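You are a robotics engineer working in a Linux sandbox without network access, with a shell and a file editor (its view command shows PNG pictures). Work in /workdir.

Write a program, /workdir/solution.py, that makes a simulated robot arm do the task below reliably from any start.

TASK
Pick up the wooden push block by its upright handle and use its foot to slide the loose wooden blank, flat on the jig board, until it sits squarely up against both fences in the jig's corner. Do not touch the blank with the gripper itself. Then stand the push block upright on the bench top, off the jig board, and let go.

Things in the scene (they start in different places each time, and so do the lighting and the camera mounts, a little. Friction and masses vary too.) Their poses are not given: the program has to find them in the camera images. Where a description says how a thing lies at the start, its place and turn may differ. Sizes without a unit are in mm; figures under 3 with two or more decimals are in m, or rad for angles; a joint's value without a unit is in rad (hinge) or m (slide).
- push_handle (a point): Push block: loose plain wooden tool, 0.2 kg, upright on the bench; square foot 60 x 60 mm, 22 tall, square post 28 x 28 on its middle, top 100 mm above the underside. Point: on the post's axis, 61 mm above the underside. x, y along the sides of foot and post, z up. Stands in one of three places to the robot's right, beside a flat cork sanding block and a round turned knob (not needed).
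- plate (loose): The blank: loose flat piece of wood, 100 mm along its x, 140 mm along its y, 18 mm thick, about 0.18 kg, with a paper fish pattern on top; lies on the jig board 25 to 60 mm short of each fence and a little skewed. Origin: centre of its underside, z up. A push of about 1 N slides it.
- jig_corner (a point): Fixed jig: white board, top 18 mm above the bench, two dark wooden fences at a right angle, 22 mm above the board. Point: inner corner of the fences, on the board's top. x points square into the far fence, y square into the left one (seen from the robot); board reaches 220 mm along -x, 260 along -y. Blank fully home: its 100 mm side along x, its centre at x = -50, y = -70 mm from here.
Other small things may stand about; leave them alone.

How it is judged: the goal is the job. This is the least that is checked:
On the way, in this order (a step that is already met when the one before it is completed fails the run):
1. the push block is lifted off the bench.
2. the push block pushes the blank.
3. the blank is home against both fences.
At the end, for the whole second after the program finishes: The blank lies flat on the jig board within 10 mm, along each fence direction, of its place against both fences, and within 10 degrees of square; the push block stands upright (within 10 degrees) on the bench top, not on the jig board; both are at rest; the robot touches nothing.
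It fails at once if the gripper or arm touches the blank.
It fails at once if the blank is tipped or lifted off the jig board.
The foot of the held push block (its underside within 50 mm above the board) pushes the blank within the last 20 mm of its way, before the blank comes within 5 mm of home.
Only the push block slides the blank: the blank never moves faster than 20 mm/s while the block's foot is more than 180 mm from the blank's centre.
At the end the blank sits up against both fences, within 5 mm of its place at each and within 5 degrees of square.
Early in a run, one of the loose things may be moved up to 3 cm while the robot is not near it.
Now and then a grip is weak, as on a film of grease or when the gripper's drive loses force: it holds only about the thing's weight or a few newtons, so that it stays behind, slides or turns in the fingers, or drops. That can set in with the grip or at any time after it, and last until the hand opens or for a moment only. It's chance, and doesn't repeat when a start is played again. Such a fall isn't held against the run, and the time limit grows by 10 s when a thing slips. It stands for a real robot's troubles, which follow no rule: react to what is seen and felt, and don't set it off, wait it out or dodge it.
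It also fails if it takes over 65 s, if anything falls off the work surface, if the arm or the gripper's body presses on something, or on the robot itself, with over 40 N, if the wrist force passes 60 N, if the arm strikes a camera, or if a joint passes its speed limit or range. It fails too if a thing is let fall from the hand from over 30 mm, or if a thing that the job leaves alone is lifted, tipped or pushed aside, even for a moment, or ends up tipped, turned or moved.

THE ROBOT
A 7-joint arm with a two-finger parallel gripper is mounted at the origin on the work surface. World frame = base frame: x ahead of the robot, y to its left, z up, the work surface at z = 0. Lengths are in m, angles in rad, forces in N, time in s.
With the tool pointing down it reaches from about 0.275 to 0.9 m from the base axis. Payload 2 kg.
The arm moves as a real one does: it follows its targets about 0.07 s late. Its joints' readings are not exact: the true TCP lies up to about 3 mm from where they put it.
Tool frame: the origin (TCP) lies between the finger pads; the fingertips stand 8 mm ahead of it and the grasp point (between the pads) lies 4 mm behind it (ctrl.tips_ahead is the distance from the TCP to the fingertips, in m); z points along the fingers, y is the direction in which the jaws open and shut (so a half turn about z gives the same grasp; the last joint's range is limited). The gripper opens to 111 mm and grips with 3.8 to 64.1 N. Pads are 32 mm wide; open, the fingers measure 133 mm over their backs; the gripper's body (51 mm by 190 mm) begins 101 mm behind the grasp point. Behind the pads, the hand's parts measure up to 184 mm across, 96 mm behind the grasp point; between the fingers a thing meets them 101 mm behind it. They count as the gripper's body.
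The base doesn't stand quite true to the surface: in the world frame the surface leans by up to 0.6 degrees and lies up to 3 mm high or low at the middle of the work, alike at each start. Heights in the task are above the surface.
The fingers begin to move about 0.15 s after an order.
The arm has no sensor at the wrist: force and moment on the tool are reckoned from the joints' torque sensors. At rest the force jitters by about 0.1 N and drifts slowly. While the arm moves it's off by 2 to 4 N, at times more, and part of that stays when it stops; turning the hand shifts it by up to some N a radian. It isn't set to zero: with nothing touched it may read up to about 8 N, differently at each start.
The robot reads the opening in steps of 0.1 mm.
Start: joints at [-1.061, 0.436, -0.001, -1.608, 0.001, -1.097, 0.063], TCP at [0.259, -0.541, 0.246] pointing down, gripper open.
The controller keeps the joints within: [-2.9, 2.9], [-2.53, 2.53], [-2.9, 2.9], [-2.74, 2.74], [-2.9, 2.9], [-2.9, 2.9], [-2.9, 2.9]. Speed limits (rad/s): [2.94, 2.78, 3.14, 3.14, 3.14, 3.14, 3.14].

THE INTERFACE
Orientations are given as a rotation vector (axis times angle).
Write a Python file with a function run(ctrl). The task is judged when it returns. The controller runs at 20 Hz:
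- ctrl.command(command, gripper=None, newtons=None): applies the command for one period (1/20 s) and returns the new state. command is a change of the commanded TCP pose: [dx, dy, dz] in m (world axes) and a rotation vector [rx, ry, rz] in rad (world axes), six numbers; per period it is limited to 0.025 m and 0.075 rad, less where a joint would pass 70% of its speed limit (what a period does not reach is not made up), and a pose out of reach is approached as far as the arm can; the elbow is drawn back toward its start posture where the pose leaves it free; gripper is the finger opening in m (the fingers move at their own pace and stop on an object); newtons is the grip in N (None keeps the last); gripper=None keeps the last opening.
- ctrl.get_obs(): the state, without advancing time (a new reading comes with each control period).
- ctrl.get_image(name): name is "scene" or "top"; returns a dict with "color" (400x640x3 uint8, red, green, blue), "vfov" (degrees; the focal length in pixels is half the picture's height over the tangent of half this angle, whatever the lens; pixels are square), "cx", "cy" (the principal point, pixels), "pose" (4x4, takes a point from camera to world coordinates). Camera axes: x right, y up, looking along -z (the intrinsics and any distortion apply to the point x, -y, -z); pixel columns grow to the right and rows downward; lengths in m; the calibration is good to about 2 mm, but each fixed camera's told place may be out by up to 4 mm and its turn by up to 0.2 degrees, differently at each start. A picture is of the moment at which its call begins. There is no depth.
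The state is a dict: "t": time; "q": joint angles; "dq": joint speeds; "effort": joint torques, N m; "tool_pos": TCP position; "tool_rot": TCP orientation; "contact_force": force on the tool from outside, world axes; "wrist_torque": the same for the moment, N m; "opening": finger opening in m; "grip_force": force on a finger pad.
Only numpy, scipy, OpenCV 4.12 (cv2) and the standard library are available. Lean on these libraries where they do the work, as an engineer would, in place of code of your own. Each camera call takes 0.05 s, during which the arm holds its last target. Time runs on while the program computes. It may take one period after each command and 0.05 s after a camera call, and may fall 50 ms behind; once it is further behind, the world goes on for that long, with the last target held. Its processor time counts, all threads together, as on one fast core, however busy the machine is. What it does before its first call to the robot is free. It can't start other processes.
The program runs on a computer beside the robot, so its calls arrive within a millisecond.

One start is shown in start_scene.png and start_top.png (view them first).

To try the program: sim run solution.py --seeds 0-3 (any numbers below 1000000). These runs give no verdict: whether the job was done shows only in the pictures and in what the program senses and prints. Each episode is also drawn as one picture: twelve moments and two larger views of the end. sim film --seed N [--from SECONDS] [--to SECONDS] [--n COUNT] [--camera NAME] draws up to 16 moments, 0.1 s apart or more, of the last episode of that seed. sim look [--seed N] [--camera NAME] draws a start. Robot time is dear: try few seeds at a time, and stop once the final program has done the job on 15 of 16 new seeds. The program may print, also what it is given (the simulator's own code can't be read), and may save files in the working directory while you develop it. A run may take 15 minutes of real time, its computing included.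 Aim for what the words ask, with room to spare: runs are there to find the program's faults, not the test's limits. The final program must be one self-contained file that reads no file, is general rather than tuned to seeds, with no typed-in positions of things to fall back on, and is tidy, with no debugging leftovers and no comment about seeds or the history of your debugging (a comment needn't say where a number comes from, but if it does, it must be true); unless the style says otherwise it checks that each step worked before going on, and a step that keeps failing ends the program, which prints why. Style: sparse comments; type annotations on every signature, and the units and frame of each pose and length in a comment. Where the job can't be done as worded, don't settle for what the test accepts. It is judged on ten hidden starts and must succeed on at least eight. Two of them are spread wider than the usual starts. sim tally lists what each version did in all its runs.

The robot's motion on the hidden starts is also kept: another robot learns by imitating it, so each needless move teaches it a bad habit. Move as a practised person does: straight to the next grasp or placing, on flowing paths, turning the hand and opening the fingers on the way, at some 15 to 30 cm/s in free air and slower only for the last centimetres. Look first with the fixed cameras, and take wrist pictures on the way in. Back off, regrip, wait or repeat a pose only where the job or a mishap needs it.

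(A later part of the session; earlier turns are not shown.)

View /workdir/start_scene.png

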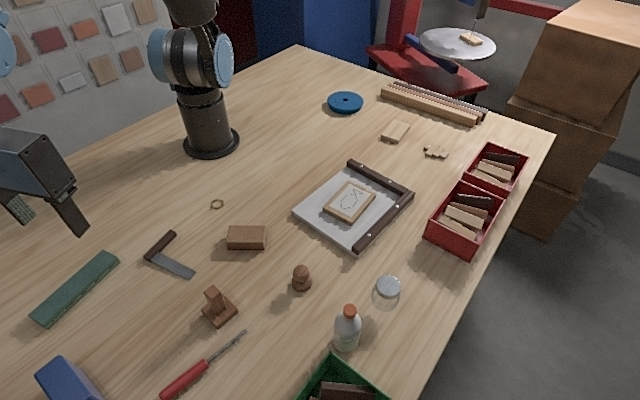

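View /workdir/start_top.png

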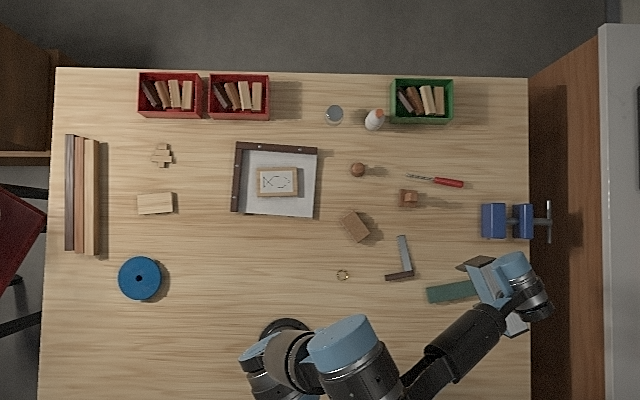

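View /workdir/pics/film_17_3.png

```bash
cd /workdir; cat > pv.py <<'E'
from tv import *
d=pickle.load(open('probe.pkl','rb'))
def hand(op):
    h=op/2
    B=[[[-.03,-.095,.1],[.03,.095,.2]],[[-.05,-.05,.15],[.05,.05,.5]]]
    for s in (1,-1):
        for y0,y1,z0,z1,w in ((h,h+.012,-.008,.04,.016),(h,h+.03,.04,.1,.018)):
            B.append([[-w,min(s*y0,s*y1),z0],[w,max(s*y0,s*y1),z1]])
    return Shape(B,.01)
T=[]
S=[x for x in d['imgs']]
for k,(n,o,im) in enumerate(S):
    if not (n=='top' and k>0 or k in(7,9,12,15,18,21,23,26,29,32,34,36,40,44)): continue
    v=View(im,d['shift'][n=='scene']); H=pose(*o['tool_pos'],yaw_of(Rotation.from_rotvec(o['tool_rot']).as_matrix()))
    t=draw(v,im['color'],[(hand(o['opening']),H)] if n=='scene' else [],apply(H,[0,0,.03]),66,3)
    cv2.putText(t,'%d %.1f'%(k,o['t']),(5,20),0,.6,(0,0,255),2); T.append(t)
T+=[T[0]*0]*(-len(T)%5)
cv2.imwrite('o1.png',np.vstack([np.hstack(T[k:k+5]) for k in range(0,len(T),5)]))
E
python3 pv.py
```

View /workdir/o1.png

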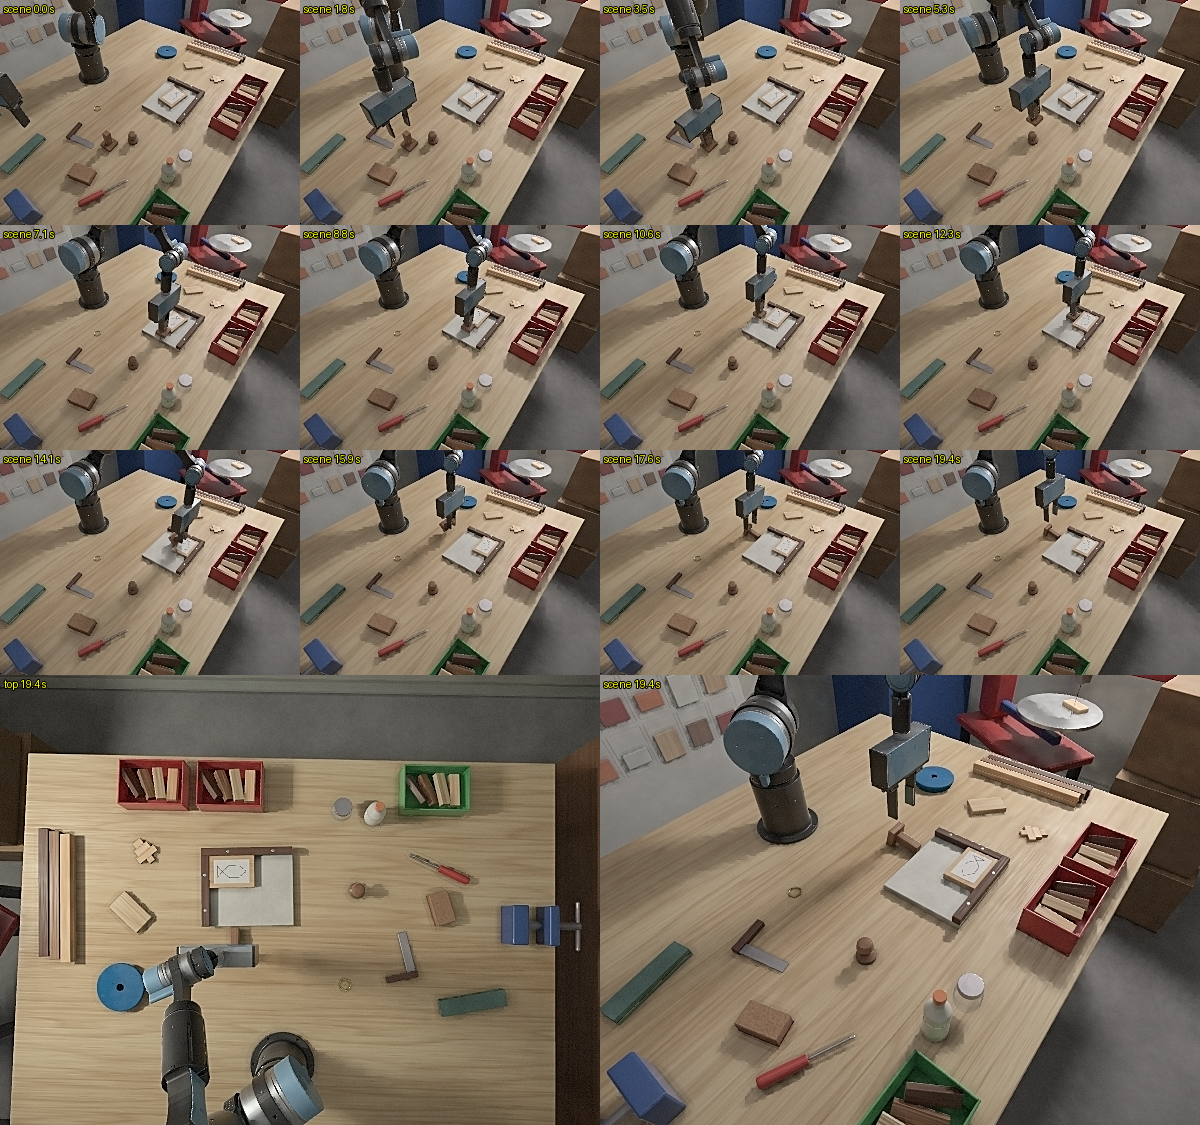

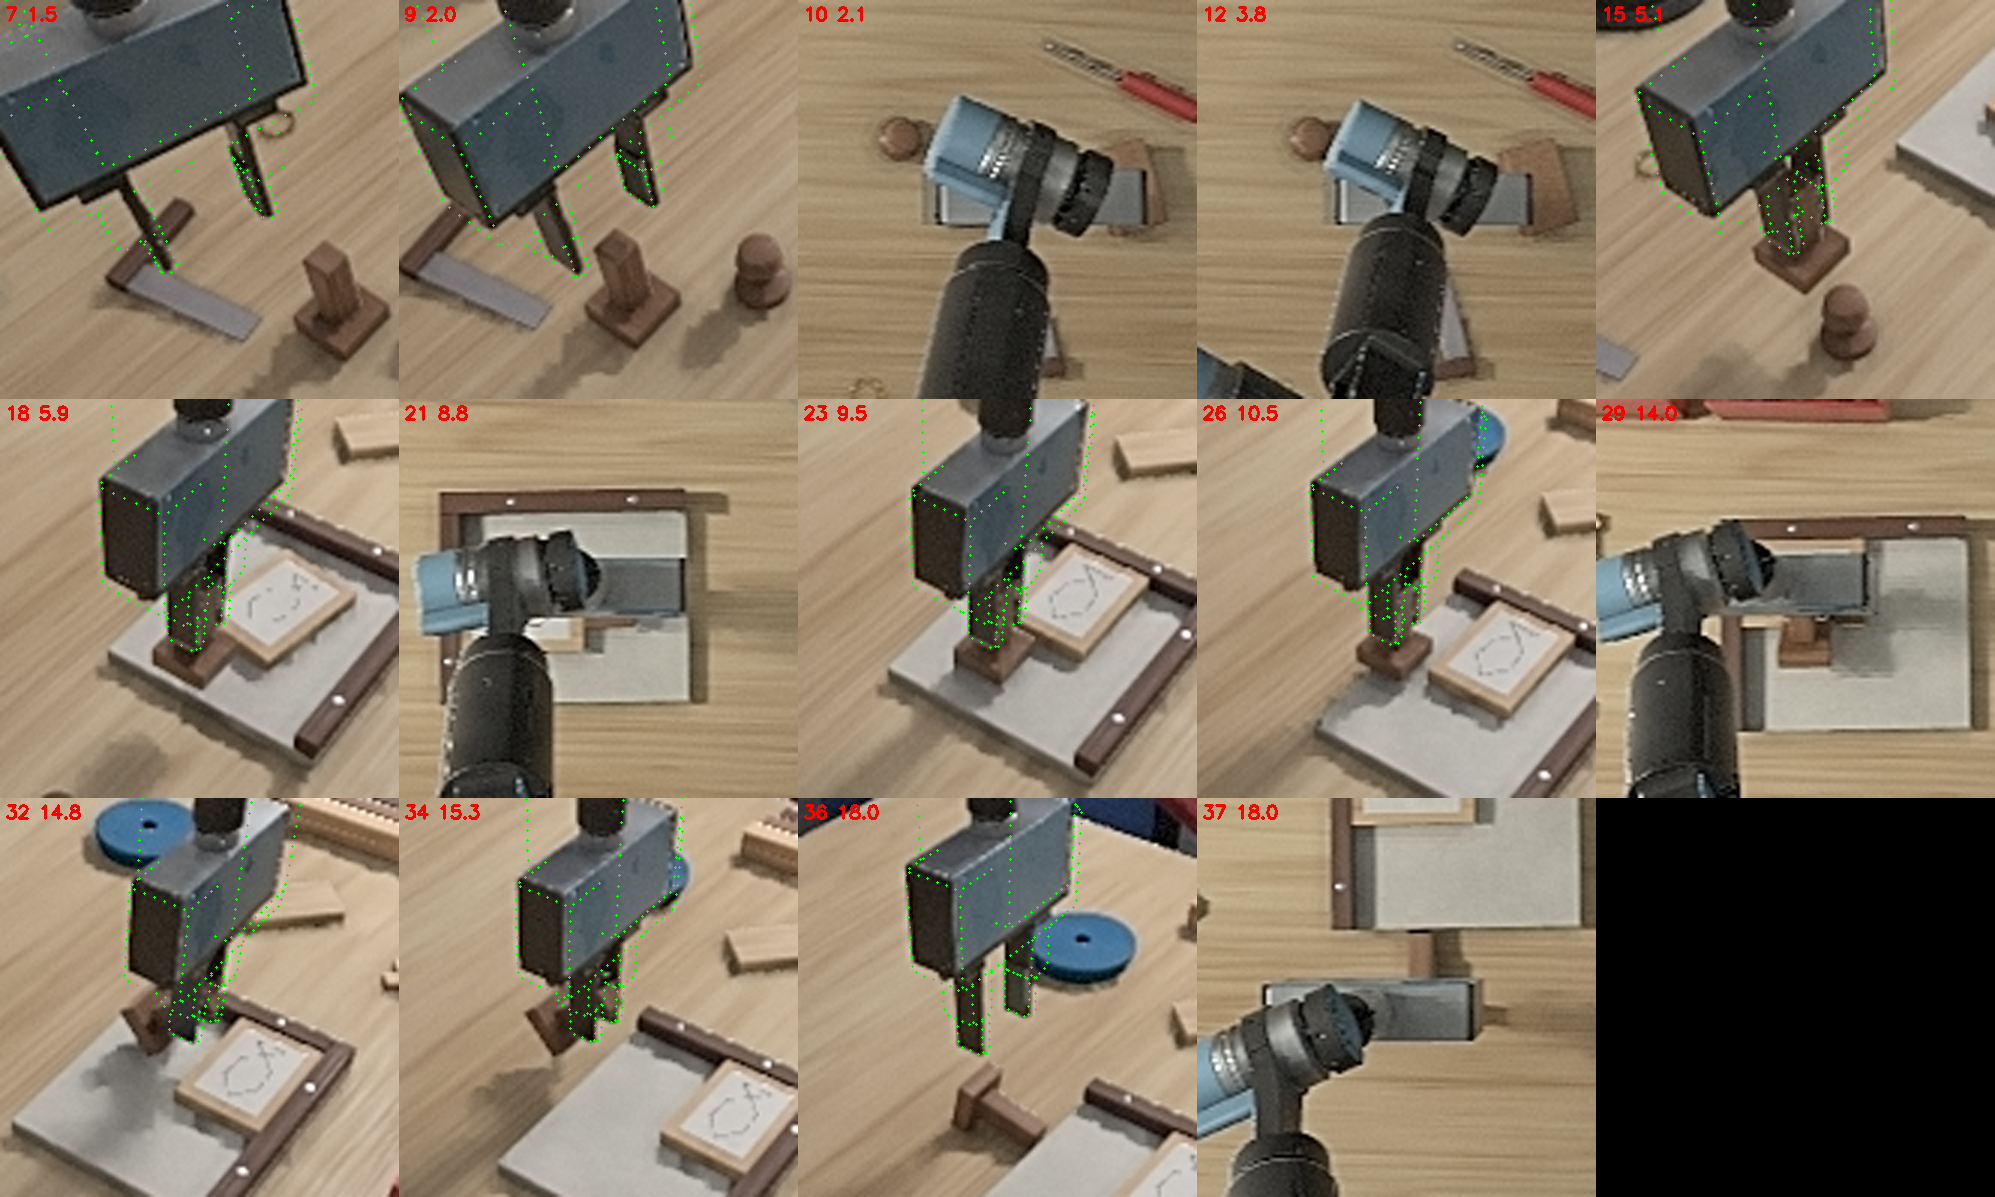

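```bash
cd /workdir; cat > solution.py <<'E'
"""Slide a blank into the corner of a jig with a push block, then stand the block on the bench.

Lengths are in m, angles in rad, forces in N and times in s. A pose is a 4x4 matrix that takes
a point from a thing's own frame to the world frame, unless a comment names another frame.
A stance is [x, y, z, yaw, pitch] (m, rad, world) of the hand frame, which lies at the TCP
with z toward the wrist and y along the jaws' travel.
"""
import itertools
from collections.abc import Iterator, Sequence
from typing import Any

import cv2
import numpy as np
from scipy import ndimage
from scipy.spatial.transform import Rotation

cv2.setNumThreads(1)
Array = np.ndarray
Vector = Array | Sequence[float]

# Sizes of the things, m.
BOARD, BOARD_TOP = np.array([0.220, 0.260]), 0.018
FENCE_WIDTH, FENCE_HEIGHT = 0.024, 0.022
BLANK_HALF, BLANK_THICK = np.array([0.050, 0.070]), 0.018
PAPER_HALF = np.array([0.036, 0.056])
FOOT_HALF, FOOT_HEIGHT = 0.030, 0.022
POST_HALF, POST_TOP = 0.014, 0.100
LOW_THING = 0.032  # height allowed for flat things such as the cork block

GRIP_HEIGHT = 0.048  # m, TCP above the block's underside
HOVER = 0.140  # m, TCP above the block's underside with the fingers clear of the post
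PUSH_HEIGHT = BOARD_TOP + 0.008  # m, underside of the foot above the bench
CARRY_HEIGHT = BOARD_TOP + 0.013  # m, likewise
STAND_OFF = 0.014  # m, between the foot and the blank when passing it
HOME_GAP, HOME_SKEW = 0.0035, 0.05  # m from each fence, rad from square
OPEN = 0.070  # m, between the fingers
GRIP, TOUCH, KNOCK = 40.0, 4.5, 20.0  # N
FAST, NEAR, PUSH, CREEP = 0.27, 0.16, 0.07, 0.018  # m/s
ACCELERATION = 0.8  # m/s^2
PERIOD = 0.05  # s
GOOD_BLOCK, GOOD_BLANK = 0.36, 0.42  # least scores of a trusted fit
TRIES = 5


class Failure(Exception):
    """The job cannot go on."""


class Mishap(Exception):
    """The block has to be set down or found again."""


# ---------------------------------------------------------------- geometry

def pose(x: float = 0.0, y: float = 0.0, z: float = 0.0, yaw: float = 0.0, pitch: float = 0.0) -> Array:
    """Pose at x, y, z (m), turned by yaw about z and then by pitch about its own y (rad)."""
    c, s, cp, sp = np.cos(yaw), np.sin(yaw), np.cos(pitch), np.sin(pitch)
    return np.array([[c * cp, -s, c * sp, x], [s * cp, c, s * sp, y], [-sp, 0, cp, z], [0, 0, 0, 1]])


def stance(frame: Array) -> Array:
    """The arguments of pose() (m, rad) that give this frame."""
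    return np.r_[frame[:3, 3], np.arctan2(-frame[0, 1], frame[1, 1]), np.arctan2(-frame[2, 0], frame[2, 2])]


def apply(frame: Array, points: Vector) -> Array:
    """Points (m) of a frame, expressed in that frame's parent."""
    return np.asarray(points) @ frame[:3, :3].T + frame[:3, 3]


def local(frame: Array, points: Vector) -> Array:
    """Points (m) of a frame's parent, expressed in that frame."""
    return (np.asarray(points) - frame[:3, 3]) @ frame[:3, :3]


def wrap(angle: float, period: float) -> float:
    return (angle + period / 2) % period - period / 2


def grid(*axes: Vector) -> Array:
    return np.stack(np.meshgrid(*axes, indexing="ij"), -1).reshape(-1, len(axes))


def span(reach: float, step: float) -> Array:
    count = round(reach / step)
    return np.arange(-count, count + 1) * step


def level_moves(reach: float, step: float) -> Array:
    """A square of level displacements (m, world)."""
    return grid(span(reach, step), span(reach, step), [0])


def centred_box(half: float | Vector, bottom: float, top: float) -> list[list[float]]:
    """Low and high corner (m) of a box centred on the z axis."""
    x, y = np.broadcast_to(half, 2)
    return [[-x, -y, bottom], [x, y, top]]


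def box_distance(box: Array, frame: Array, points: Array) -> Array:
    """How far (m) points (m, world) lie beyond the sides of a box of this frame; negative within."""
    xy = local(frame, points)[..., :2]
    return np.maximum(box[0, :2] - xy, xy - box[1, :2]).max(-1)


class Shape:
    """A union of boxes, each a low and a high corner (m, own frame), with points on its edges."""

    def __init__(self, boxes: Sequence[Sequence[Vector]], spacing: float | None = None) -> None:
        """spacing (m) is that of the edge points; a shape that only hides others needs none."""
        self.boxes = np.array(boxes, float)
        if spacing is None:
            return
        points, tangents = [], []
        for box, axis in itertools.product(self.boxes, range(3)):
            low, high = box[:, axis]
            if count := round((high - low) / spacing):
                ticks = [np.unique(box[:, k]) for k in range(3)]
                ticks[axis] = low + (np.arange(count) + 0.5) / count * (high - low)
                points.append(grid(*ticks))
                tangents.append(np.tile(np.eye(3)[axis], (len(points[-1]), 1)))
        self.points, self.tangents = np.vstack(points), np.vstack(tangents)

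    def hides(self, frame: Array, points: Array, eye: Array) -> Array:
        """Which points (m, world) this shape, at the pose frame, hides from the eye (m, world)."""
        low, high = np.moveaxis((self.boxes[:, :, None] - local(frame, points))
                                / ((eye - points) @ frame[:3, :3] + 1e-9), 1, 0)
        enter, leave = np.minimum(low, high).max(-1), np.maximum(low, high).min(-1)
        return (leave > np.maximum(enter, 0) + 1e-4).any(0)


def hand_shape(opening: float) -> Shape:
    """Fingers, body and wrist (m, hand frame) at this opening (m)."""
    near, far = opening / 2 - 0.001, opening / 2 + 0.014
    return Shape([[[-0.018, near, -0.010], [0.018, far, 0.1]], [[-0.018, -far, -0.010], [0.018, -near, 0.1]],
                  centred_box([0.028, 0.098], 0.098, 0.2), centred_box(0.04, 0.2, 0.45)])


# Origins: the fences' inner corner on the board; the middles of the blank's and the block's undersides.
JIG = Shape([[[*-BOARD, -BOARD_TOP], [FENCE_WIDTH, FENCE_WIDTH, 0]],
             [[0, -BOARD[1], 0], [FENCE_WIDTH, FENCE_WIDTH, FENCE_HEIGHT]],
             [[-BOARD[0], 0, 0], [FENCE_WIDTH, FENCE_WIDTH, FENCE_HEIGHT]]], 0.012)
BLANK = Shape([centred_box(BLANK_HALF, 0, BLANK_THICK), centred_box(PAPER_HALF, BLANK_THICK, BLANK_THICK)], 0.008)
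BLOCK = Shape([centred_box(FOOT_HALF, 0, FOOT_HEIGHT), centred_box(POST_HALF, FOOT_HEIGHT, POST_TOP)], 0.007)
Placed = tuple[Shape, Array]

# The searched part of the bench as a table of points (m, world), rows along x and columns along y.
CELL = 0.004
CELLS = np.stack(np.meshgrid(np.arange(0.16, 0.84, CELL), np.arange(-0.64, 0.5, CELL), [0.0],
                             indexing="ij"), -1)[:, :, 0]


def at_cells(table: Array, points: Array) -> Array:
    """Values of a table over CELLS at points (m, world)."""
    index = (points[..., :2] - CELLS[0, 0, :2]) / CELL
    return ndimage.map_coordinates(table, np.moveaxis(index, -1, 0), order=0, mode="nearest")


# ---------------------------------------------------------------- vision

LOG = np.log(np.arange(256, dtype=np.float32) + 8)
BENCH = CELLS[20:140:6, 30:260:8]


class View:
    """One picture, as maps of log colour relative to the bench's and of their gradients."""

    def __init__(self, image: dict[str, Any], shift: Array, hand: Placed) -> None:
        """shift (m, world) corrects the camera's told place; hand is where the hand was."""
        self.axes, self.eye, self.hand = image["pose"][:3, :3], image["pose"][:3, 3] + shift, hand
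        self.focal = image["color"].shape[0] / 2 / np.tan(np.radians(image["vfov"]) / 2)
        self.centre = np.array([image["cx"], image["cy"]])
        red, green, blue = cv2.split(cv2.GaussianBlur(cv2.LUT(image["color"], LOG), (5, 5), 0.6))
        self.light, self.red, self.warm = 0.3 * red + 0.6 * green + 0.1 * blue, red - green, red - blue
        for layer in (self.light, self.red, self.warm):
            layer -= np.median(self.sample(layer, BENCH))
        # The push block's wood is redder and darker than the bench, but less red than paint.
        self.brown = (np.clip(np.minimum(self.red - 0.02, 0.5 - self.red) / 0.06, 0, 1)
                      * np.clip(-self.light / 0.15, 0, 1))
        self.slopes = cv2.merge([cv2.Scharr(layer, -1, dx, 1 - dx, scale=1 / 32)
                                 for layer in (self.light, self.warm) for dx in (1, 0)])

    def project(self, points: Array) -> Array:
        """Pixels of points (m, world)."""
        x, y, z = self.axes.T @ (points - self.eye).reshape(-1, 3).T
        pixels = np.stack([self.centre[0] - self.focal * x / z, self.centre[1] + self.focal * y / z], -1)
        return pixels.reshape(*points.shape[:-1], 2)

    def sample(self, layer: Array, points: Array) -> Array:
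        """A map's values at a table of points (m, world)."""
        return cv2.remap(layer, self.project(points).astype(np.float32), None, cv2.INTER_LINEAR)

    def edge_match(self, shape: Shape, frame: Array, moves: Array, others: Sequence[Placed]) -> Array:
        """How well each edge point in sight lies on an edge of the picture, for each move (m, world)."""
        points, tangents = apply(frame, shape.points), shape.tangents @ frame[:3, :3].T
        for other, other_frame in [(shape, frame), self.hand, *others]:
            seen = ~other.hides(other_frame, points, self.eye)
            points, tangents = points[seen], tangents[seen]
        if not len(points):
            return np.zeros((len(moves), 0))
        along = self.project(points + 1e-3 * tangents) - self.project(points)
        length = np.linalg.norm(along, axis=1)
        tx, ty = (along / length[:, None]).T.astype(np.float32)
        lx, ly, wx, wy = np.moveaxis(self.sample(self.slopes, points + moves[:, None]), -1, 0)
        across = np.hypot(lx * ty - ly * tx, wx * ty - wy * tx)
        strength = np.maximum(across - np.abs(lx * tx + ly * ty), 0)
        return strength / (strength + 0.05) * (length / length.mean())

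    def outline_match(self, block: Array) -> float:
        """How much browner the picture is within the outline of the block at this pose than around it."""
        corners = self.project(np.array([apply(block, grid(*box.T)) for box in BLOCK.boxes]))
        origin = np.floor(corners.min((0, 1))) - 6
        size = tuple(int(n) for n in corners.max((0, 1)) - origin + 7)
        inside = np.zeros(size[::-1], np.uint8)
        for box in corners:
            cv2.fillConvexPoly(inside, cv2.convexHull(np.int32((box - origin) * 16)), 1, shift=4)
        around = cv2.dilate(inside, np.ones((7, 7))) - inside
        brown = cv2.getRectSubPix(self.brown, size, tuple(origin + (np.array(size) - 1) / 2))
        return cv2.mean(brown, inside)[0] - cv2.mean(brown, around)[0]

    def things(self) -> Array:
        """Map, 0 or 1, of what differs from the bench in colour."""
        return ((self.brown > 0.35) | (self.red > 0.3) | (self.warm < -0.13)).astype(np.float32)


def best_match(views: Sequence[View], shape: Shape, frames: Sequence[Array], moves: Array,
               others: Sequence[Placed] = ()) -> tuple[Array, float]:
    """The best of all poses made of one of the frames and one of the moves (m, world), and its score."""
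    scores = []
    for frame in frames:
        match = np.hstack([view.edge_match(shape, frame, moves, others) for view in views])
        scores.append(match.sum(1) / (match.shape[1] + 5))
    i, j = np.unravel_index(np.argmax(scores), np.shape(scores))
    return pose(*moves[j]) @ frames[i], float(scores[i][j])


def refine(views: Sequence[View], shape: Shape, guess: Array, reach: float, turn: float,
           others: Sequence[Placed] = ()) -> tuple[Array, float]:
    """Pose and score of a thing within a level reach (m) and a yaw of turn (rad) of the guessed pose."""
    step, turn_step = 0.003, 0.004 / np.abs(shape.boxes[..., :2]).max()
    for _ in range(3):
        frames = [pose(*stance(guess) + [0, 0, 0, yaw, 0]) for yaw in span(turn, turn_step)]
        guess, score = best_match(views, shape, frames, level_moves(reach, step), others)
        reach, turn, step, turn_step = step * 2 / 3, min(turn, turn_step * 2 / 3), step / 3, turn_step / 3
    return guess, score


def find_jig(top: View) -> Array:
    """Pose of the jig, starting from the white board's outline."""
    white = (top.sample(top.warm, CELLS + [0, 0, BOARD_TOP]) < -0.16).astype(np.uint8)
    outlines = cv2.findContours(white, cv2.RETR_EXTERNAL, cv2.CHAIN_APPROX_SIMPLE)[0]
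    boxes = [cv2.minAreaRect(outline) for outline in outlines]
    misfit = [np.abs(np.sort(box[1]) * CELL - BOARD).max() for box in boxes]
    if min(misfit, default=1) > 0.05:
        raise Failure("the jig board is not in sight")
    (column, row), _, angle = boxes[int(np.argmin(misfit))]
    x, y = CELLS[0, 0, :2] + CELL * np.array([row, column])
    guess = pose(x, y, BOARD_TOP, wrap(-np.radians(angle), np.pi / 2)) @ pose(*BOARD / 2)
    return refine([top], JIG, guess, 0.015, 0.05)[0]


def find_blank(views: Sequence[View], jig: Array, others: Sequence[Placed]) -> tuple[Array, float]:
    """Pose and score of the blank, a wooden rim around white paper, anywhere on the board."""
    ticks = np.linspace(-1, 1, 5)
    square = np.vstack([grid(ticks, [-1, 1]), grid([-1, 1], ticks)])
    rings = np.vstack([square * (BLANK_HALF + PAPER_HALF) / 2, square * (PAPER_HALF - 0.008)])
    rings = np.c_[rings, np.full(len(rings), BLANK_THICK)]
    places = apply(jig, grid(*[-half - np.arange(0, 0.115, 0.006) for half in BLANK_HALF], [0]))
    found = []
    for yaw in stance(jig)[3] + span(0.56, 0.08):
        warm = np.mean([v.sample(v.warm, places[:, None] + apply(pose(yaw=yaw), rings)) for v in views], 0)
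        contrast = np.minimum(warm, 0.1) @ np.repeat([1, -1], len(square))
        found.append((contrast.max(), pose(*places[contrast.argmax()], yaw)))
    return refine(views, BLANK, max(found, key=lambda item: item[0])[1], 0.009, 0.1, others)


def resting(place: Array, yaw: float, pitch: float) -> Array:
    """Pose of the block, pitched (rad), with its foot on the surface and its bulk over place (m, world)."""
    turned = pose(yaw=yaw, pitch=pitch)
    lowest = apply(turned, grid(*BLOCK.boxes[0].T))[:, 2].min()
    return pose(*place - [*apply(turned, [0, 0, 0.03])[:2], lowest]) @ turned


def find_block(views: Sequence[View], surface: Array, allowed: Array, fallen: bool) -> tuple[Array, float]:
    """Pose and score of the block on the allowed cells, whose heights (m, world) are in surface."""
    places = CELLS + surface[..., None] * [0, 0, 1]
    cover = allowed.astype(float)
    for view in views:
        cover *= cv2.blur(view.sample(view.brown, places + [0, 0, FOOT_HEIGHT]), (13, 13))
        if not fallen:
            cover *= cv2.blur(sum(view.sample(view.brown, places + [0, 0, z]) for z in (0.07, 0.095)), (5, 5))
    peaks = np.flatnonzero((cover == ndimage.maximum_filter(cover, 9)) & (cover > 0.1 * cover.max()))
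    attitudes = [[(yaw, 0.0) for yaw in np.arange(8) * np.pi / 16]]
    if fallen:
        attitudes += [[(yaw, pitch) for yaw in np.arange(32) * np.pi / 16] for pitch in (0.35, 1.55, 1.77)]
    moves = level_moves(0.024 if fallen else 0.012, 0.003)
    found = []
    for peak, angles in itertools.product(peaks[np.argsort(-cover.flat[peaks])[:5]], attitudes):
        block, score = best_match(views, BLOCK, [resting(places.reshape(-1, 3)[peak], *a) for a in angles], moves)
        block, score = refine(views, BLOCK, block, 0.003, 0.15) if fallen else (block, score)
        found.append((score * np.mean([view.outline_match(block) for view in views]), block))
    if not found:
        raise Failure("the push block is not in sight")
    return refine(views, BLOCK, max(found, key=lambda item: item[0])[1], 0.003, 0.15)


def map_clutter(views: Sequence[View], jig: Array, block: Array) -> tuple[Array, Array]:
    """For each cell, the most that other things on it may stand (m) above the bench, and whether it is bare."""
    top, masks = views[0], [view.things() for view in views]
    known = (box_distance(JIG.boxes[0], jig, CELLS) < 0.010) | (box_distance(BLOCK.boxes[0], block, CELLS) < 0.010)
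    floor = CELLS + [0, 0, 0.015]
    solid = ndimage.binary_opening((top.sample(masks[0], floor) > 0.5) & ~known, np.ones((3, 3)))
    heights = solid * LOW_THING
    cells = np.flatnonzero(ndimage.binary_dilation(solid, iterations=2) & ~known)
    for z in np.arange(0.04, 0.13, 0.015):
        if len(cells):
            points = CELLS.reshape(1, -1, 3)[:, cells] + [0, 0, z]
            cells = cells[np.all([v.sample(mask, points)[0] > 0.5 for v, mask in zip(views, masks)], 0)]
            heights.flat[cells] = z + 0.010
    light = top.sample(top.light, floor)
    marked = (np.abs(light - cv2.blur(light, (9, 9))) > 0.15) & ~known
    return ndimage.grey_opening(heights, 3), ~(solid | marked)


# ---------------------------------------------------------------- motion

def timed_path(stances: Array, speeds: Vector, blend: float, start: float, end: float) -> tuple[Array, Array]:
    """Times (s) and stances along the legs between stances, with corners rounded over blend (m).

    speeds are the legs' top speeds, start and end those at the path's ends (m/s).
    """
    legs = np.diff(stances, axis=0)
    lengths = np.maximum(np.linalg.norm(legs[:, :3], axis=1), 0.28 * np.linalg.norm(legs[:, 3:], axis=1))
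    marks = np.r_[0, np.cumsum(lengths + 1e-6)]
    s, ds = np.linspace(0, marks[-1], max(5, int(marks[-1] / 0.001)), retstep=True)
    path = np.stack([np.interp(s, marks, column) for column in stances.T], -1)
    pad = int(np.clip(blend / ds, 1, len(s) - 1))
    path = np.pad(path, ((pad, pad), (0, 0)), "reflect", reflect_type="odd")
    path = ndimage.uniform_filter1d(path, 2 * pad + 1, axis=0)[pad:-pad]
    bend = np.linalg.norm(np.gradient(np.gradient(path[:, :3], ds, axis=0), ds, axis=0), axis=1)
    leg_speeds = np.broadcast_to(speeds, len(legs))[np.searchsorted(marks[1:-1], s)]
    squared = np.minimum(leg_speeds ** 2, ACCELERATION / (bend + 1e-6))
    squared[0], squared[-1] = start ** 2, end ** 2
    gain = 2 * ACCELERATION * s
    squared = np.minimum(np.minimum.accumulate(squared - gain) + gain,
                         np.minimum.accumulate((squared + gain)[::-1])[::-1] - gain)
    speed = np.sqrt(np.maximum(squared, 0))
    return np.r_[0, np.cumsum(2 * ds / (speed[1:] + speed[:-1]))], path


class Arm:
    """The robot and its cameras."""

    def __init__(self, ctrl: Any) -> None:
        self.ctrl = ctrl
        self.obs = ctrl.get_obs()
        self.target = stance(self.hand)
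        self.speed = 0.0  # m/s, of the target
        self.opening = OPEN  # m, as ordered
        self.shifts = {"top": np.zeros(3), "scene": np.zeros(3)}  # m, world, to the cameras' told places
        self.last_look = 0.0  # s

    @property
    def hand(self) -> Array:
        """Measured pose of the hand frame."""
        frame = pose(*self.obs["tool_pos"])
        frame[:3, :3] = Rotation.from_rotvec(self.obs["tool_rot"]).as_matrix() * [1, -1, -1]
        return frame

    @property
    def force(self) -> Array:
        """Force on the tool (N, world), with an unknown offset."""
        return self.obs["contact_force"]

    def step(self, goal: Array) -> None:
        """Move the target toward a stance for one period."""
        change = goal - self.target
        change /= max(1, np.linalg.norm(change[:3]) / 0.024, np.linalg.norm(change[3:]) / 0.074)
        turn = Rotation.from_matrix(pose(*self.target + change)[:3, :3] @ pose(*self.target)[:3, :3].T)
        self.obs = self.ctrl.command(np.r_[change[:3], turn.as_rotvec()], self.opening, GRIP)
        self.target = self.target + change
        self.speed = np.linalg.norm(change[:3]) / PERIOD

    def look(self, camera: str = "scene") -> View:
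        self.obs = self.ctrl.get_obs()
        hand = (hand_shape(self.obs["opening"]), self.hand)
        image = self.ctrl.get_image(camera)
        self.obs = self.ctrl.get_obs()
        self.last_look = self.obs["t"]
        return View(image, self.shifts[camera], hand)

    def follow(self, stances: Sequence[Array], speeds: Vector | float, blend: float = 0.015,
               end_speed: float = 0.0, watch: bool = False) -> Iterator[View | None]:
        """Move through stances (speeds in m/s, blend in m), yielding each period, at times with a picture."""
        points = np.array([self.target, *stances])
        times, path = timed_path(points, speeds, blend, self.speed, end_speed)
        now, start_force = 0.0, self.force
        while now < times[-1]:
            # The target is held during a picture, so it leads by half a period just before one.
            picture = watch and self.obs["t"] - self.last_look > 2.5 * PERIOD
            now += PERIOD
            before = self.target
            self.step(np.array([np.interp(now + picture * PERIOD / 2, times, column) for column in path.T]))
            ahead = [np.interp([now, now + 1e-3], times, column) for column in path.T[:3]]
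            self.speed = np.linalg.norm(np.diff(ahead)) / 1e-3 if now + 1e-3 < times[-1] else end_speed
            if np.linalg.norm(self.force - start_force) > KNOCK and (self.force - start_force) @ (self.target - before)[:3] < 0:
                raise Mishap("the hand met something")
            yield None
            if picture:
                now += PERIOD
                yield self.look()

    def move(self, stances: Sequence[Array], speeds: Vector | float, blend: float = 0.015) -> None:
        """Move through stances (speeds in m/s, blend in m) and stop."""
        for _ in self.follow(stances, speeds, blend):
            pass

    def stop(self) -> None:
        self.step(self.target)

    def set_fingers(self, opening: float) -> None:
        """Order an opening (m) and stand until the fingers have let go or have stopped on something."""
        self.opening = opening
        for _ in range(30):
            before = self.obs["opening"]
            self.stop()
            now = self.obs["opening"]
            if opening and now > opening - 0.020:
                return
            if not opening and abs(now - before) < 0.0005 and (self.obs["grip_force"] > 0 or now < 0.04):
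                return


class Touch:
    """Tells a sudden rise of the force against a motion from the reading's slow drift."""

    def __init__(self, direction: Vector) -> None:
        """direction is the motion's (unit vector, world)."""
        self.direction, self.past = np.asarray(direction), []

    def felt(self, force: Array) -> bool:
        self.past.append(-force @ self.direction)
        return self.past[-1] - np.median(self.past[-16:-3] or self.past[:1]) > TOUCH


# ---------------------------------------------------------------- the job

class Job:
    """What is known of the scene, and the steps of the work."""

    def __init__(self, ctrl: Any) -> None:
        self.arm = Arm(ctrl)
        views = top, scene = self.arm.look("top"), self.arm.look("scene")
        by_top = find_jig(top)
        by_scene = refine([scene], JIG, by_top, 0.018, 0.02)[0]
        self.jig = pose(*(stance(by_top) + stance(by_scene)) / 2)
        # Each camera is shifted so that both see the jig in the same place.
        for name, view, jig in (("top", top, by_top), ("scene", scene, by_scene)):
            self.arm.shifts[name] = self.jig[:3, 3] - jig[:3, 3]
            view.eye = view.eye + self.arm.shifts[name]
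        self.yaw = stance(self.jig)[3]
        self.off_jig = box_distance(JIG.boxes[0], self.jig, CELLS)
        self.surface = (self.off_jig < 0) * BOARD_TOP
        self.blank, self.blank_score = find_blank(views, self.jig, [(JIG, self.jig)])
        self.block, score = find_block(views, self.surface, self.off_jig > FOOT_HALF / 2, fallen=False)
        if self.blank_score < GOOD_BLANK or score < GOOD_BLOCK:
            raise Failure("the blank or the push block cannot be made out")
        self.heights, self.bare = map_clutter(views, self.jig, self.block)
        self.fences = np.min([box_distance(box, self.jig, CELLS) for box in JIG.boxes[1:]], 0)
        self.held = pose(z=-GRIP_HEIGHT)  # the block in the hand frame
        self.offset = np.zeros(3)  # m, world: where the held block is seen, less where the joints put it
        self.first_offset = np.zeros(3)  # the same just after the grip
        self.holding = False

    # ---- watching

    def hand_at(self, foot: Vector, yaw: float) -> Array:
        """Stance that holds the block upright, its underside at foot (m, world), turned by yaw (rad)."""
        goal = stance(pose(*np.asarray(foot) - self.offset, yaw) @ np.linalg.inv(self.held))
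        goal[3] = yaw
        return goal

    def foot(self) -> Array:
        """Middle of the held block's underside (m, world) at the hand's target."""
        return apply(pose(*self.arm.target), self.held[:3, 3]) + self.offset

    def check_grip(self, view: View | None) -> None:
        """Raise a Mishap if the fingers or the picture tell that the block is not held as it was taken."""
        obs = self.arm.obs
        if obs["grip_force"] < GRIP / 3 or abs(obs["opening"] - 2 * POST_HALF) > 0.003:
            raise Mishap("the grip gave way")
        if view is None:
            return
        hand = pose(*self.offset) @ view.hand[1]
        frames = [hand @ pose(pitch=pitch) @ self.held for pitch in span(0.2, 0.1)]
        block, _ = best_match([view], BLOCK, frames, level_moves(0.012, 0.003), [(JIG, self.jig)])
        self.block, score = refine([view], BLOCK, block, 0, 0, [(JIG, self.jig)])
        offset = self.block[:3, 3] - apply(view.hand[1], self.held[:3, 3])
        drift = (offset - self.first_offset)[:2]
        toward = (view.eye - self.block[:3, 3])[:2]
        # A block that slides down seems to move toward the camera.
        sunk = drift @ toward / np.linalg.norm(toward)
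        tilt = stance(self.block)[4]
        if score < GOOD_BLOCK or abs(sunk) > 0.007 or np.linalg.norm(drift) > 0.013 or abs(tilt) > 0.15:
            raise Mishap("the block slipped in the fingers")
        if abs(tilt) < 0.05:
            self.offset[:2] += (offset - self.offset)[:2] / 2

    def see_blank(self, view: View, guess: Array) -> bool:
        """Update the blank's pose from a guessed one; tell whether it could be made out."""
        others = [(JIG, self.jig), (BLOCK, self.block)]
        blank, score = refine([view], BLANK, guess, 0.006, 0.06, others)
        if score < 0.85 * self.blank_score:
            blank, score = max((blank, score), find_blank([view], self.jig, others), key=lambda fit: fit[1])
        if score >= GOOD_BLANK:
            self.blank = blank
        return score >= GOOD_BLANK

    def blank_error(self) -> tuple[Array, float]:
        """The blank's way home (m, along the jig's x and y) and its skew (rad)."""
        x, y, _, skew, _ = stance(np.linalg.inv(self.jig) @ self.blank)
        return -BLANK_HALF - [x, y], skew

    def blank_home(self) -> bool:
        gaps, skew = self.blank_error()
        return gaps.max() < HOME_GAP and abs(skew) < HOME_SKEW

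    def locate_block(self) -> None:
        """Find the block, which the hand has let go of, near where it was last seen."""
        view = self.arm.look()
        block, score = refine([view], BLOCK, self.block, 0.015, 0.25, [(JIG, self.jig)])
        between = np.linalg.norm(local(view.hand[1], block[:3, 3])) < 0.1
        if score < GOOD_BLOCK + 0.08 or not between and view.outline_match(block) < 0.3:
            self.rise(self.block[2, 3] + HOVER + 0.03)
            near = np.linalg.norm((CELLS - self.block[:3, 3])[..., :2], axis=-1) < 0.16
            block, score = find_block([self.arm.look()], self.surface, near & (self.fences > 0.01), fallen=True)
            if score < GOOD_BLOCK:
                raise Failure("the push block is lost")
        self.block = block

    # ---- picking up

    def rise(self, height: float) -> None:
        """Lift the open hand straight up to a height (m, world)."""
        if self.arm.target[2] < height:
            self.arm.move([np.r_[self.arm.target[:2], height, self.arm.target[3:]]], FAST)

    def grasp_for(self, block: Array) -> Array:
        """Stance that grips the post with least turning, the fingers clear of tall things."""
        x, y, z, yaw, pitch = stance(block)
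        if pitch:
            reach = GRIP_HEIGHT if pitch < 1 else 0.064
            tcp = apply(block, [0, 0, reach]) + [0, 0, 0.004]
            options = [np.r_[tcp, yaw + k * np.pi, (-1) ** k * min(pitch, 0.88)] for k in range(-3, 2)]
        else:
            options = [np.array([x, y, z + GRIP_HEIGHT, yaw + k * np.pi / 2, 0]) for k in range(-5, 5)]
        fingers = grid(span(0.02, 0.01), np.array([-1, -0.8, 0.8, 1]) * (OPEN / 2 + 0.018), [0])

        def cost(grasp: Array) -> float:
            blocked = np.mean(at_cells(self.heights, apply(pose(*grasp), fingers)) > grasp[2] - 0.012)
            return abs(grasp[3] - self.arm.target[3]) + 0.9 * abs(grasp[3] - self.yaw) + 10 * blocked

        return min(options, key=cost)

    def reach(self) -> None:
        """Bring the open fingers around the post, following the block if it is moved meanwhile."""
        arm = self.arm
        arm.opening = OPEN
        for _ in range(TRIES):
            grasp = self.grasp_for(self.block)
            above = grasp + [0, 0, HOVER - GRIP_HEIGHT, 0, 0]
            away = grasp - arm.target
            if np.linalg.norm(away[:2]) < 0.012 and abs(away[3]) < 0.3:
                path = [grasp]
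            elif arm.target[2] < above[2] - 0.02:
                path = [np.r_[arm.target[:2], above[2], arm.target[3:]], above, grasp]
            else:
                path = [above, grasp]
            speeds = [FAST] * (len(path) - 1) + [NEAR]
            for view in arm.follow(path, speeds, 0.045 if len(path) == 2 else 0.02, watch=True):
                if view and arm.target[2] > above[2] - 0.02 and self.block_moved(view):
                    break
            else:
                return
        raise Failure("the push block does not stay in one place")

    def block_moved(self, view: View) -> bool:
        """Tell whether the standing block is now elsewhere, and update its pose if so."""
        _, score = best_match([view], BLOCK, [self.block], level_moves(0.006, 0.002))
        if score > 0.5 or stance(self.block)[4]:
            return False
        frames = [self.block @ pose(yaw=yaw) for yaw in span(0.6, 0.2)]
        block, _ = best_match([view], BLOCK, frames, level_moves(0.04, 0.004))
        block, new_score = refine([view], BLOCK, block, 0.003, 0.15)
        if new_score < score + 0.08 or view.outline_match(block) < 0.3:
            return False
        self.block = block
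        return True

    def pick(self) -> None:
        arm = self.arm
        self.reach()
        arm.set_fingers(0.0)
        self.holding = True
        view = arm.look()
        hand, (x, y, z, yaw, pitch) = view.hand[1], stance(self.block)
        if pitch:
            turn = wrap(arm.target[3] - yaw, 2 * np.pi)
            self.held = np.linalg.inv(pose(*arm.target)) @ self.block @ pose(yaw=np.pi * (abs(turn) > 1))
            self.offset = np.zeros(3)
            raise Mishap("the block has to be stood up first")
        self.block, score = refine([view], BLOCK, pose(*hand[:2, 3], z, arm.target[3]), 0.012, 0, [(JIG, self.jig)])
        self.held = pose(z=z - hand[2, 3])
        self.offset = self.block[:3, 3] - apply(hand, self.held[:3, 3])
        self.first_offset = self.offset.copy()
        if score < GOOD_BLOCK:
            raise Mishap("the block is not seen in the fingers")
        self.check_grip(None)
        self.see_blank(view, self.blank)

    # ---- carrying and pushing

    def route(self, start: Array, goal: Array) -> Array:
        """Points for the foot (m, world) from above start to above goal: low, around or over other things."""
        heights = np.maximum(self.heights, (self.fences < 0) * (BOARD_TOP + FENCE_HEIGHT))
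        disc = cv2.getStructuringElement(cv2.MORPH_ELLIPSE, (27, 27))
        needed = np.maximum(cv2.dilate(heights.astype(np.float32), disc) + 0.010, CARRY_HEIGHT)
        share = np.linspace(0, 1, 25)[:, None]
        chord = (goal - start) * [1, 1, 0]
        routes = []
        for bow in span(0.3, 0.1):
            points = start + share * chord + 4 * bow * share * (1 - share) * np.cross([0, 0, 1], chord)
            way = np.r_[0, np.cumsum(np.linalg.norm(np.diff(points, axis=0), axis=1))]
            points[:, 2] = (at_cells(needed, points) - 0.6 * np.maximum(np.abs(way - way[:, None]) - 0.01, 0)).max(1)
            cramped = np.linalg.norm(points[:, :2], axis=1).min() < 0.29
            routes.append((way[-1] + 1.5 * points[:, 2].max() + cramped * abs(bow), points))
        return min(routes, key=lambda item: item[0])[1]

    def carry(self, feet: Sequence[Array], speeds: Vector | float, end_speed: float) -> Iterator[View | None]:
        """Take the foot through points (m, world) at speeds (m/s), squaring it to the jig on the way."""
        feet = np.array(feet)
        way = np.cumsum(np.linalg.norm(np.diff(feet[:, :2], axis=0, prepend=[self.foot()[:2]]), axis=1))
        yaws = np.interp(way, [0, max(way[-1] - 0.05, 0.005)], [self.arm.target[3], self.yaw])
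        stances = [self.hand_at(foot, yaw) for foot, yaw in zip(feet, yaws)]
        for view in self.arm.follow(stances, speeds, end_speed=end_speed, watch=True):
            self.check_grip(view)
            yield view

    def on_jig(self, xy: Vector, height: float = PUSH_HEIGHT) -> Array:
        """The point (m, world) at xy (m, jig frame) and a height (m) above the bench."""
        return apply(self.jig, [*xy, height - BOARD_TOP])

    def line_up(self, axis: int) -> None:
        """Bring the foot behind the blank, moving along this axis of the jig toward its middle."""
        for _ in range(TRIES):
            planned = self.blank
            blank = np.linalg.inv(self.jig) @ planned
            corner = apply(blank, grid(*BLANK.boxes[0].T))[:, :2].min(0) - FOOT_HALF - STAND_OFF
            here = local(self.jig, self.foot())[:2]
            start = blank[:2, 3].copy()
            start[axis] = corner[axis]
            forward = np.eye(2)[axis]
            beside = here[axis] > corner[axis] + STAND_OFF + 0.01
            if self.foot()[2] < PUSH_HEIGHT - 0.004 or np.linalg.norm(here - start) > 0.25:
                gate = corner if beside else start - 0.03 * forward
                feet = list(self.route(self.foot(), self.on_jig(gate)))
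                speed = FAST
            else:
                feet = [self.on_jig(np.minimum(here, np.where(forward, here, corner)) - 0.01 * forward),
                        self.on_jig(corner)] if beside else []
                speed = NEAR
            if beside:
                feet.append(self.on_jig(start - 0.004 * forward))
            feet.append(self.on_jig(start + 0.006 * forward * beside))
            for view in self.carry(feet, speed, PUSH):
                far = np.linalg.norm(self.foot() - self.on_jig(start)) > 0.05 and speed == FAST
                if view and far and self.see_blank(view, self.blank):
                    if np.linalg.norm(self.blank[:3, 3] - planned[:3, 3]) > 0.006:
                        break
            else:
                return
        raise Failure("the blank does not stay in one place")

    def push(self, axis: int) -> None:
        """Push the blank along this axis of the jig until the fence is felt, and see where it went."""
        self.line_up(axis)
        forward = np.eye(2)[axis]
        end = local(self.jig, self.foot())[:2]
        end[axis] = -2 * BLANK_HALF[axis] - FOOT_HALF
        # A slight lean toward the other fence keeps a blank that is already there against it.
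        end += 0.002 * (1 - forward)
        feet = [self.on_jig(end - 0.004 * forward), self.on_jig(end + 0.012 * forward)]
        touch = Touch(self.jig[:3, axis])
        for _ in self.carry(feet, [PUSH, CREEP], 0.0):
            if touch.felt(self.arm.force):
                break
        self.arm.speed = 0.0
        view = self.arm.look()
        self.check_grip(view)
        guess = local(self.jig, self.blank[:3, 3])
        guess[axis] = -BLANK_HALF[axis]
        if not self.see_blank(view, self.jig @ pose(*guess)):
            raise Failure("the blank is not in sight after a push")

    def push_home(self) -> None:
        for _ in range(TRIES + 1):
            if self.blank_home():
                return
            gaps, skew = self.blank_error()
            self.push(int(gaps[1] >= HOME_GAP))
        if not self.blank_home():
            raise Failure("the blank will not go home")

    # ---- setting down

    def free_spot(self, near: Array, margin: float, allowed: Array) -> Array:
        """The surface point (m, world) nearest to near where the foot has a margin (m) all round."""
        room = ndimage.distance_transform_edt(self.bare, CELL) - FOOT_HALF * np.sqrt(2)
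        on_bench = np.minimum(room, self.off_jig - FOOT_HALF) > margin
        to_blank = box_distance(BLANK.boxes[0], self.blank, CELLS)
        on_board = (self.off_jig < -0.016) & (np.minimum(self.fences, to_blank) - FOOT_HALF > margin)
        radius = np.linalg.norm(CELLS, axis=-1)
        spots = (CELLS + self.surface[..., None] * [0, 0, 1])[
            (on_bench | on_board) & allowed & (radius > 0.31) & (radius < 0.78)]
        if not len(spots):
            raise Failure("there is no room to stand the push block")
        return spots[np.argmin(np.linalg.norm((spots - near)[:, :2], axis=1))]

    def lower_and_release(self, spot: Array, yaw: float) -> None:
        """Lower the block onto a spot (m, world) just below it, at this yaw (rad), and open the fingers."""
        touch = Touch([0, 0, -1])
        touch.felt(self.arm.force)
        for _ in self.arm.follow([self.hand_at(spot - [0, 0, 0.010], yaw)], CREEP):
            if touch.felt(self.arm.force):
                break
        self.arm.set_fingers(OPEN)
        self.holding = False
        self.block = pose(*spot, yaw)

    def put_away(self) -> None:
        """Back off from the blank and stand the block on the nearest free part of the bench."""
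        here = local(self.jig, self.foot())[:2]
        axis = int(np.argmin(here + 2 * BLANK_HALF))
        behind = local(self.jig, CELLS)[..., axis] < here[axis] - STAND_OFF
        spot = self.free_spot(self.foot(), 0.025, behind & (self.off_jig > 0))
        back = self.on_jig(here - STAND_OFF * np.eye(2)[axis])
        feet = [*self.route(back, spot), spot + [0, 0, 0.007]]
        if self.foot()[2] < PUSH_HEIGHT - 0.004:
            feet.insert(0, np.r_[self.foot()[:2], CARRY_HEIGHT])
        for _ in self.carry(feet, FAST, CREEP):
            pass
        self.lower_and_release(spot, self.yaw)

    def measure_hold(self) -> None:
        """Work out how the block has slid and turned between the jaws."""
        view = self.arm.look()
        hand = pose(*self.first_offset) @ view.hand[1]
        fits = []
        for pitch in span(1.3, 0.1):
            frame = hand @ pose(pitch=pitch) @ pose(z=-GRIP_HEIGHT)
            moves = grid(span(0.012, 0.003), span(0.003, 0.003), np.arange(-0.06, 0.01, 0.003)) @ frame[:3, :3].T
            block, score = best_match([view], BLOCK, [frame], moves, [(JIG, self.jig)])
            fits.append((score + 0.2 * view.outline_match(block), block))
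        self.block = max(fits, key=lambda fit: fit[0])[1]
        self.offset = self.first_offset.copy()
        self.held = np.linalg.inv(hand) @ self.block

    def recover(self) -> None:
        """Stand a badly held block upright close by, or let go of what is left, and find it again."""
        arm = self.arm
        for _ in range(3):
            arm.stop()
        if self.holding and arm.obs["opening"] > POST_HALF:
            fallen = abs(arm.target[4]) > 0.1
            if not fallen:
                self.measure_hold()
            foot, yaw = self.foot(), arm.target[3]
            spot = self.free_spot(foot, 0.008, self.surface < foot[2] + 0.008)
            standing = foot[2] < 0.008 and abs(stance(self.block)[4]) < 0.15 and at_cells(self.off_jig, foot[None])[0] > 0
            if standing:
                spot = foot * [1, 1, 0]
            feet = [spot + [0, 0, max(foot[2] - spot[2], 0.004)], spot + [0, 0, 0.004]]
            stances = [self.hand_at(point, yaw) for point in feet]
            if fallen:
                stances = [arm.target + [0, 0, 0.06, 0, 0], stances[0] + [0, 0, 0.03, 0, 0], stances[1]]
            for _ in arm.follow(stances, NEAR if fallen else PUSH, end_speed=CREEP):
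                if arm.obs["opening"] < POST_HALF:
                    break
            else:
                self.lower_and_release(spot, yaw)
        arm.set_fingers(OPEN)
        self.holding = False
        for _ in range(3):
            arm.stop()
        self.locate_block()
        self.see_blank(arm.look(), self.blank)

    def block_put_away(self) -> bool:
        clear = box_distance(JIG.boxes[0], self.jig, apply(self.block, grid(*BLOCK.boxes[0].T))).min() > 0.004
        return not self.holding and clear and stance(self.block)[4] == 0

    def work(self) -> None:
        mishap = None
        for _ in range(TRIES + 1):
            try:
                if mishap:
                    self.recover()
                if not (self.blank_home() and self.block_put_away()):
                    self.pick()
                    self.push_home()
                    self.put_away()
                self.rise(HOVER)
                self.locate_block()
                if self.block_put_away():
                    return
                mishap = Mishap("the block does not stand on the bench")
            except Mishap as error:
                mishap = error
            print(f"{self.arm.obs['t']:.1f} s: {mishap}")
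        raise Failure(f"too many mishaps, the last: {mishap}")


def run(ctrl: Any) -> None:
    try:
        Job(ctrl).work()
        print("Done: the blank is home and the push block stands on the bench.")
    except Failure as failure:
        print(f"Stopped: {failure}.")
E
cat > wrap.py <<'E'

# ======== dev wrapper
import pickle as _p, time as _t, sys as _s
_run=run
INJECT=__INJ__
class _C:
    def __init__(s,c): s.c=c; s.log=[]; s.imgs=[]; s.ev=[]; s.t0=None; s.done=False; s.phase=None; s.job=None
    def get_obs(s): return s.c.get_obs()
    def get_image(s,n):
        o=s.c.get_obs(); im=s.c.get_image(n); s.imgs.append((n,o,im)); return im
    def command(s,c,g=None,n=None):
        t=s.c.get_obs()['t']
        if INJECT and not s.done and s.t0 is not None and t>s.t0+INJECT['delay']:
            if t>s.t0+INJECT['delay']+INJECT['dur'] or (g and g>0): s.done=True
            else:
                if INJECT['kind']=='weak': n=3.8
                else: g=INJECT.get('gap',0.0295)
                o=dict(s.c.command(c,g,n)); s.log.append((np.array(c),o))
                if INJECT.get('hide'): o=dict(o); o['grip_force']=40.; o['opening']=min(o['opening'],.028)
                return o
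        o=s.c.command(c,g,n); s.log.append((np.array(c),o)); return o
def run(ctrl):
    C=_C(ctrl); cnt={}
    np.set_printoptions(precision=1,suppress=True,linewidth=200)
    mm=lambda f: stance(f)*[1e3,1e3,1e3,57.3,57.3]
    def hook(name):
        f=getattr(Job,name)
        def g(self,*a,**k):
            C.job=self; cnt[name]=cnt.get(name,0)+1
            if INJECT and INJECT['at']==(name,cnt[name]): C.t0=ctrl.get_obs()['t']
            t0=ctrl.get_obs()['t']
            try: r=f(self,*a,**k)
            finally:
                if hasattr(self,'holding'):
                    o=ctrl.get_obs(); ge,sk=self.blank_error()
                    C.ev.append((name,t0,o['t'],self.block.copy(),self.blank.copy(),self.offset.copy(),self.held.copy()))
                    if name in('__init__','pick','push','lower_and_release','measure_hold','locate_block'):
                        x=''
                        if name=='push': x='foot@jig %s'%(local(self.jig,apply(self.arm.hand,self.held[:3,3])+self.offset)*1e3)
                        if name=='lower_and_release': x='z %.1f'%(apply(self.arm.hand,self.held[:3,3])[2]*1e3)
                        if name=='measure_hold': x='held %s'%mm(self.held)
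                        print('%5.2f %-8s'%(o['t'],name[:8]),'blk',mm(self.block),'gap',ge*1e3,'%.1f'%(sk*57.3),'off',self.offset[:2]*1e3,x)
            if name=='block_moved' and r: print('%.2f moved'%t0,mm(self.block))
            return r
        setattr(Job,name,g)
    for n in ('__init__','pick','push','line_up','put_away','lower_and_release','measure_hold','locate_block','recover','block_moved','check_grip','see_blank'): hook(n)
    try: _run(C)
    finally:
        J=C.job; fn='logs/%d.pkl'%_t.time_ns()
        _p.dump(dict(log=C.log,imgs=C.imgs,ev=C.ev,jig=getattr(J,'jig',None),shifts=J.arm.shifts,heights=getattr(J,'heights',None),bare=getattr(J,'bare',None)),open(fn,'wb')); print(fn)
E
cat > go.sh <<'E'
#!/bin/bash
# usage: go.sh seeds [inject]
mkdir -p logs; { cat solution.py; sed "s/__INJ__/${2:-None}/" wrap.py; } > dev.py
sim run dev.py --seeds $1 > last.txt; awk '/^seed.*: /{if($2~/:/){s=$2; sub(":","",s)}} /^ *logs\//{system("mv "$1" logs/s"s".pkl"); next} {print}' last.txt
E
chmod +x go.sh; ./go.sh 3-4
```

```text
seed 3: ran (13.56 s, 0.21 s of it while the program computed)
  peaks (forces smoothed over 0.04 s; joint_speed as a share of its limit): {'wrist_N': 46.72, 'joint_speed': 0.25}
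  printed:
     0.23 __init__ blk [ 477.  -311.7    0.     1.7   -0. ] gap [55.5 43.9] -9.4 off [0. 0.] 
     2.83 pick     blk [ 476.7 -313.1    0.     1.7   -0. ] gap [55.8 43.6] -9.8 off [-0.8 -0.6] 
     6.23 push     blk [548.9  69.3  26.8   2.4  -0.1] gap [58.5  0.6] -0.7 off [ 0.7 -1.9] foot@jig [-101.7 -167.1    8.9]
     9.38 push     blk [516.  166.8  26.6   2.5   0.1] gap [-1.4 -0.7] 0.7 off [ 0.4 -1.8] foot@jig [-130.1  -69.4    8.4]
    11.43 lower_an blk [372.  148.    0.    2.4   0. ] gap [-1.4 -0.7] 0.7 off [ 0.5 -4.1] z -3.8
    12.18 locate_b blk [375.7 142.7   0.    3.3  -0. ] gap [-1.4 -0.7] 0.7 off [ 0.5 -4.1] 
    Done: the blank is home and the push block stands on the bench.
seed 4: stopped at 13.03 s: the force at the wrist passed 60 N (13.03 s, 0.33 s of it while the program computed)
  peaks (forces smoothed over 0.04 s; joint_speed as a share of its limit): {'wrist_N': 62.4, 'joint_speed': 0.23}
  printed:
     0.25 __init__ blk [ 509.7 -435.7    0.    -4.2   -0. ] gap [39.8 46.4] -9.5 off [0. 0.] 
     2.70 pick     blk [ 510.  -439.     0.    -4.2   -0. ] gap [38.  46.7] -8.8 off [-0.1 -2.6] 
     6.30 push     blk [549.6 -19.4  27.1 -12.2   5.6] gap [38.3  1.7] 0.4 off [-0.5 -1.3] foot@jig [ -86.1 -169.3    8.9]
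     9.00 push     blk [526.8  86.4  26.2 -12.1   0.2] gap [-0.   0.3] -0.4 off [-1.  -0.6] foot@jig [-132.4  -70.5    8.2]
    10.80 lower_an blk [389.3 121.9  24.1 -12.    5.2] gap [-0.   0.3] -0.4 off [-0.6 -1.1] z -3.5
    10.8 s: the hand met something
    11.07 measure_ blk [384.6 122.   -4.6 -12.2   5.7] gap [-0.   0.3] -0.4 off [-0.1 -2.6] held [ -5.1   3.  -50.7   0.    5.7]
    11.3 s: the hand met something
    11.53 measure_ blk [382.4 122.3  -2.1 -12.    3.5] gap [-0.   0.3] -0.4 off [-0.1 -2.6] held [ -5.1   3.  -50.7   0.    5.7]
    12.38 lower_an blk [382.4 122.3  -2.1 -12.    3.5] gap [-0.   0.3] -0.4 off [-0.1 -2.6] z -3.1
    12.4 s: the hand met something
    12.63 measure_ blk [390.8 114.2   5.4 -12.1  -0.2] gap [-0.   0.3] -0.4 off [-0.1 -2.6] held [  1.8  -3.  -42.4  -0.    5.7]
    Exception ignored in: <_io.TextIOWrapper mode='rw' encoding='UTF-8'>
    Traceback (most recent call last):
    BrokenPipeError: [Errno 32] Broken pipe
seed 3 drawn, picture: /workdir/pics/film_19_3.png
seed 4 drawn, picture: /workdir/pics/film_19_4.png
2 run
```

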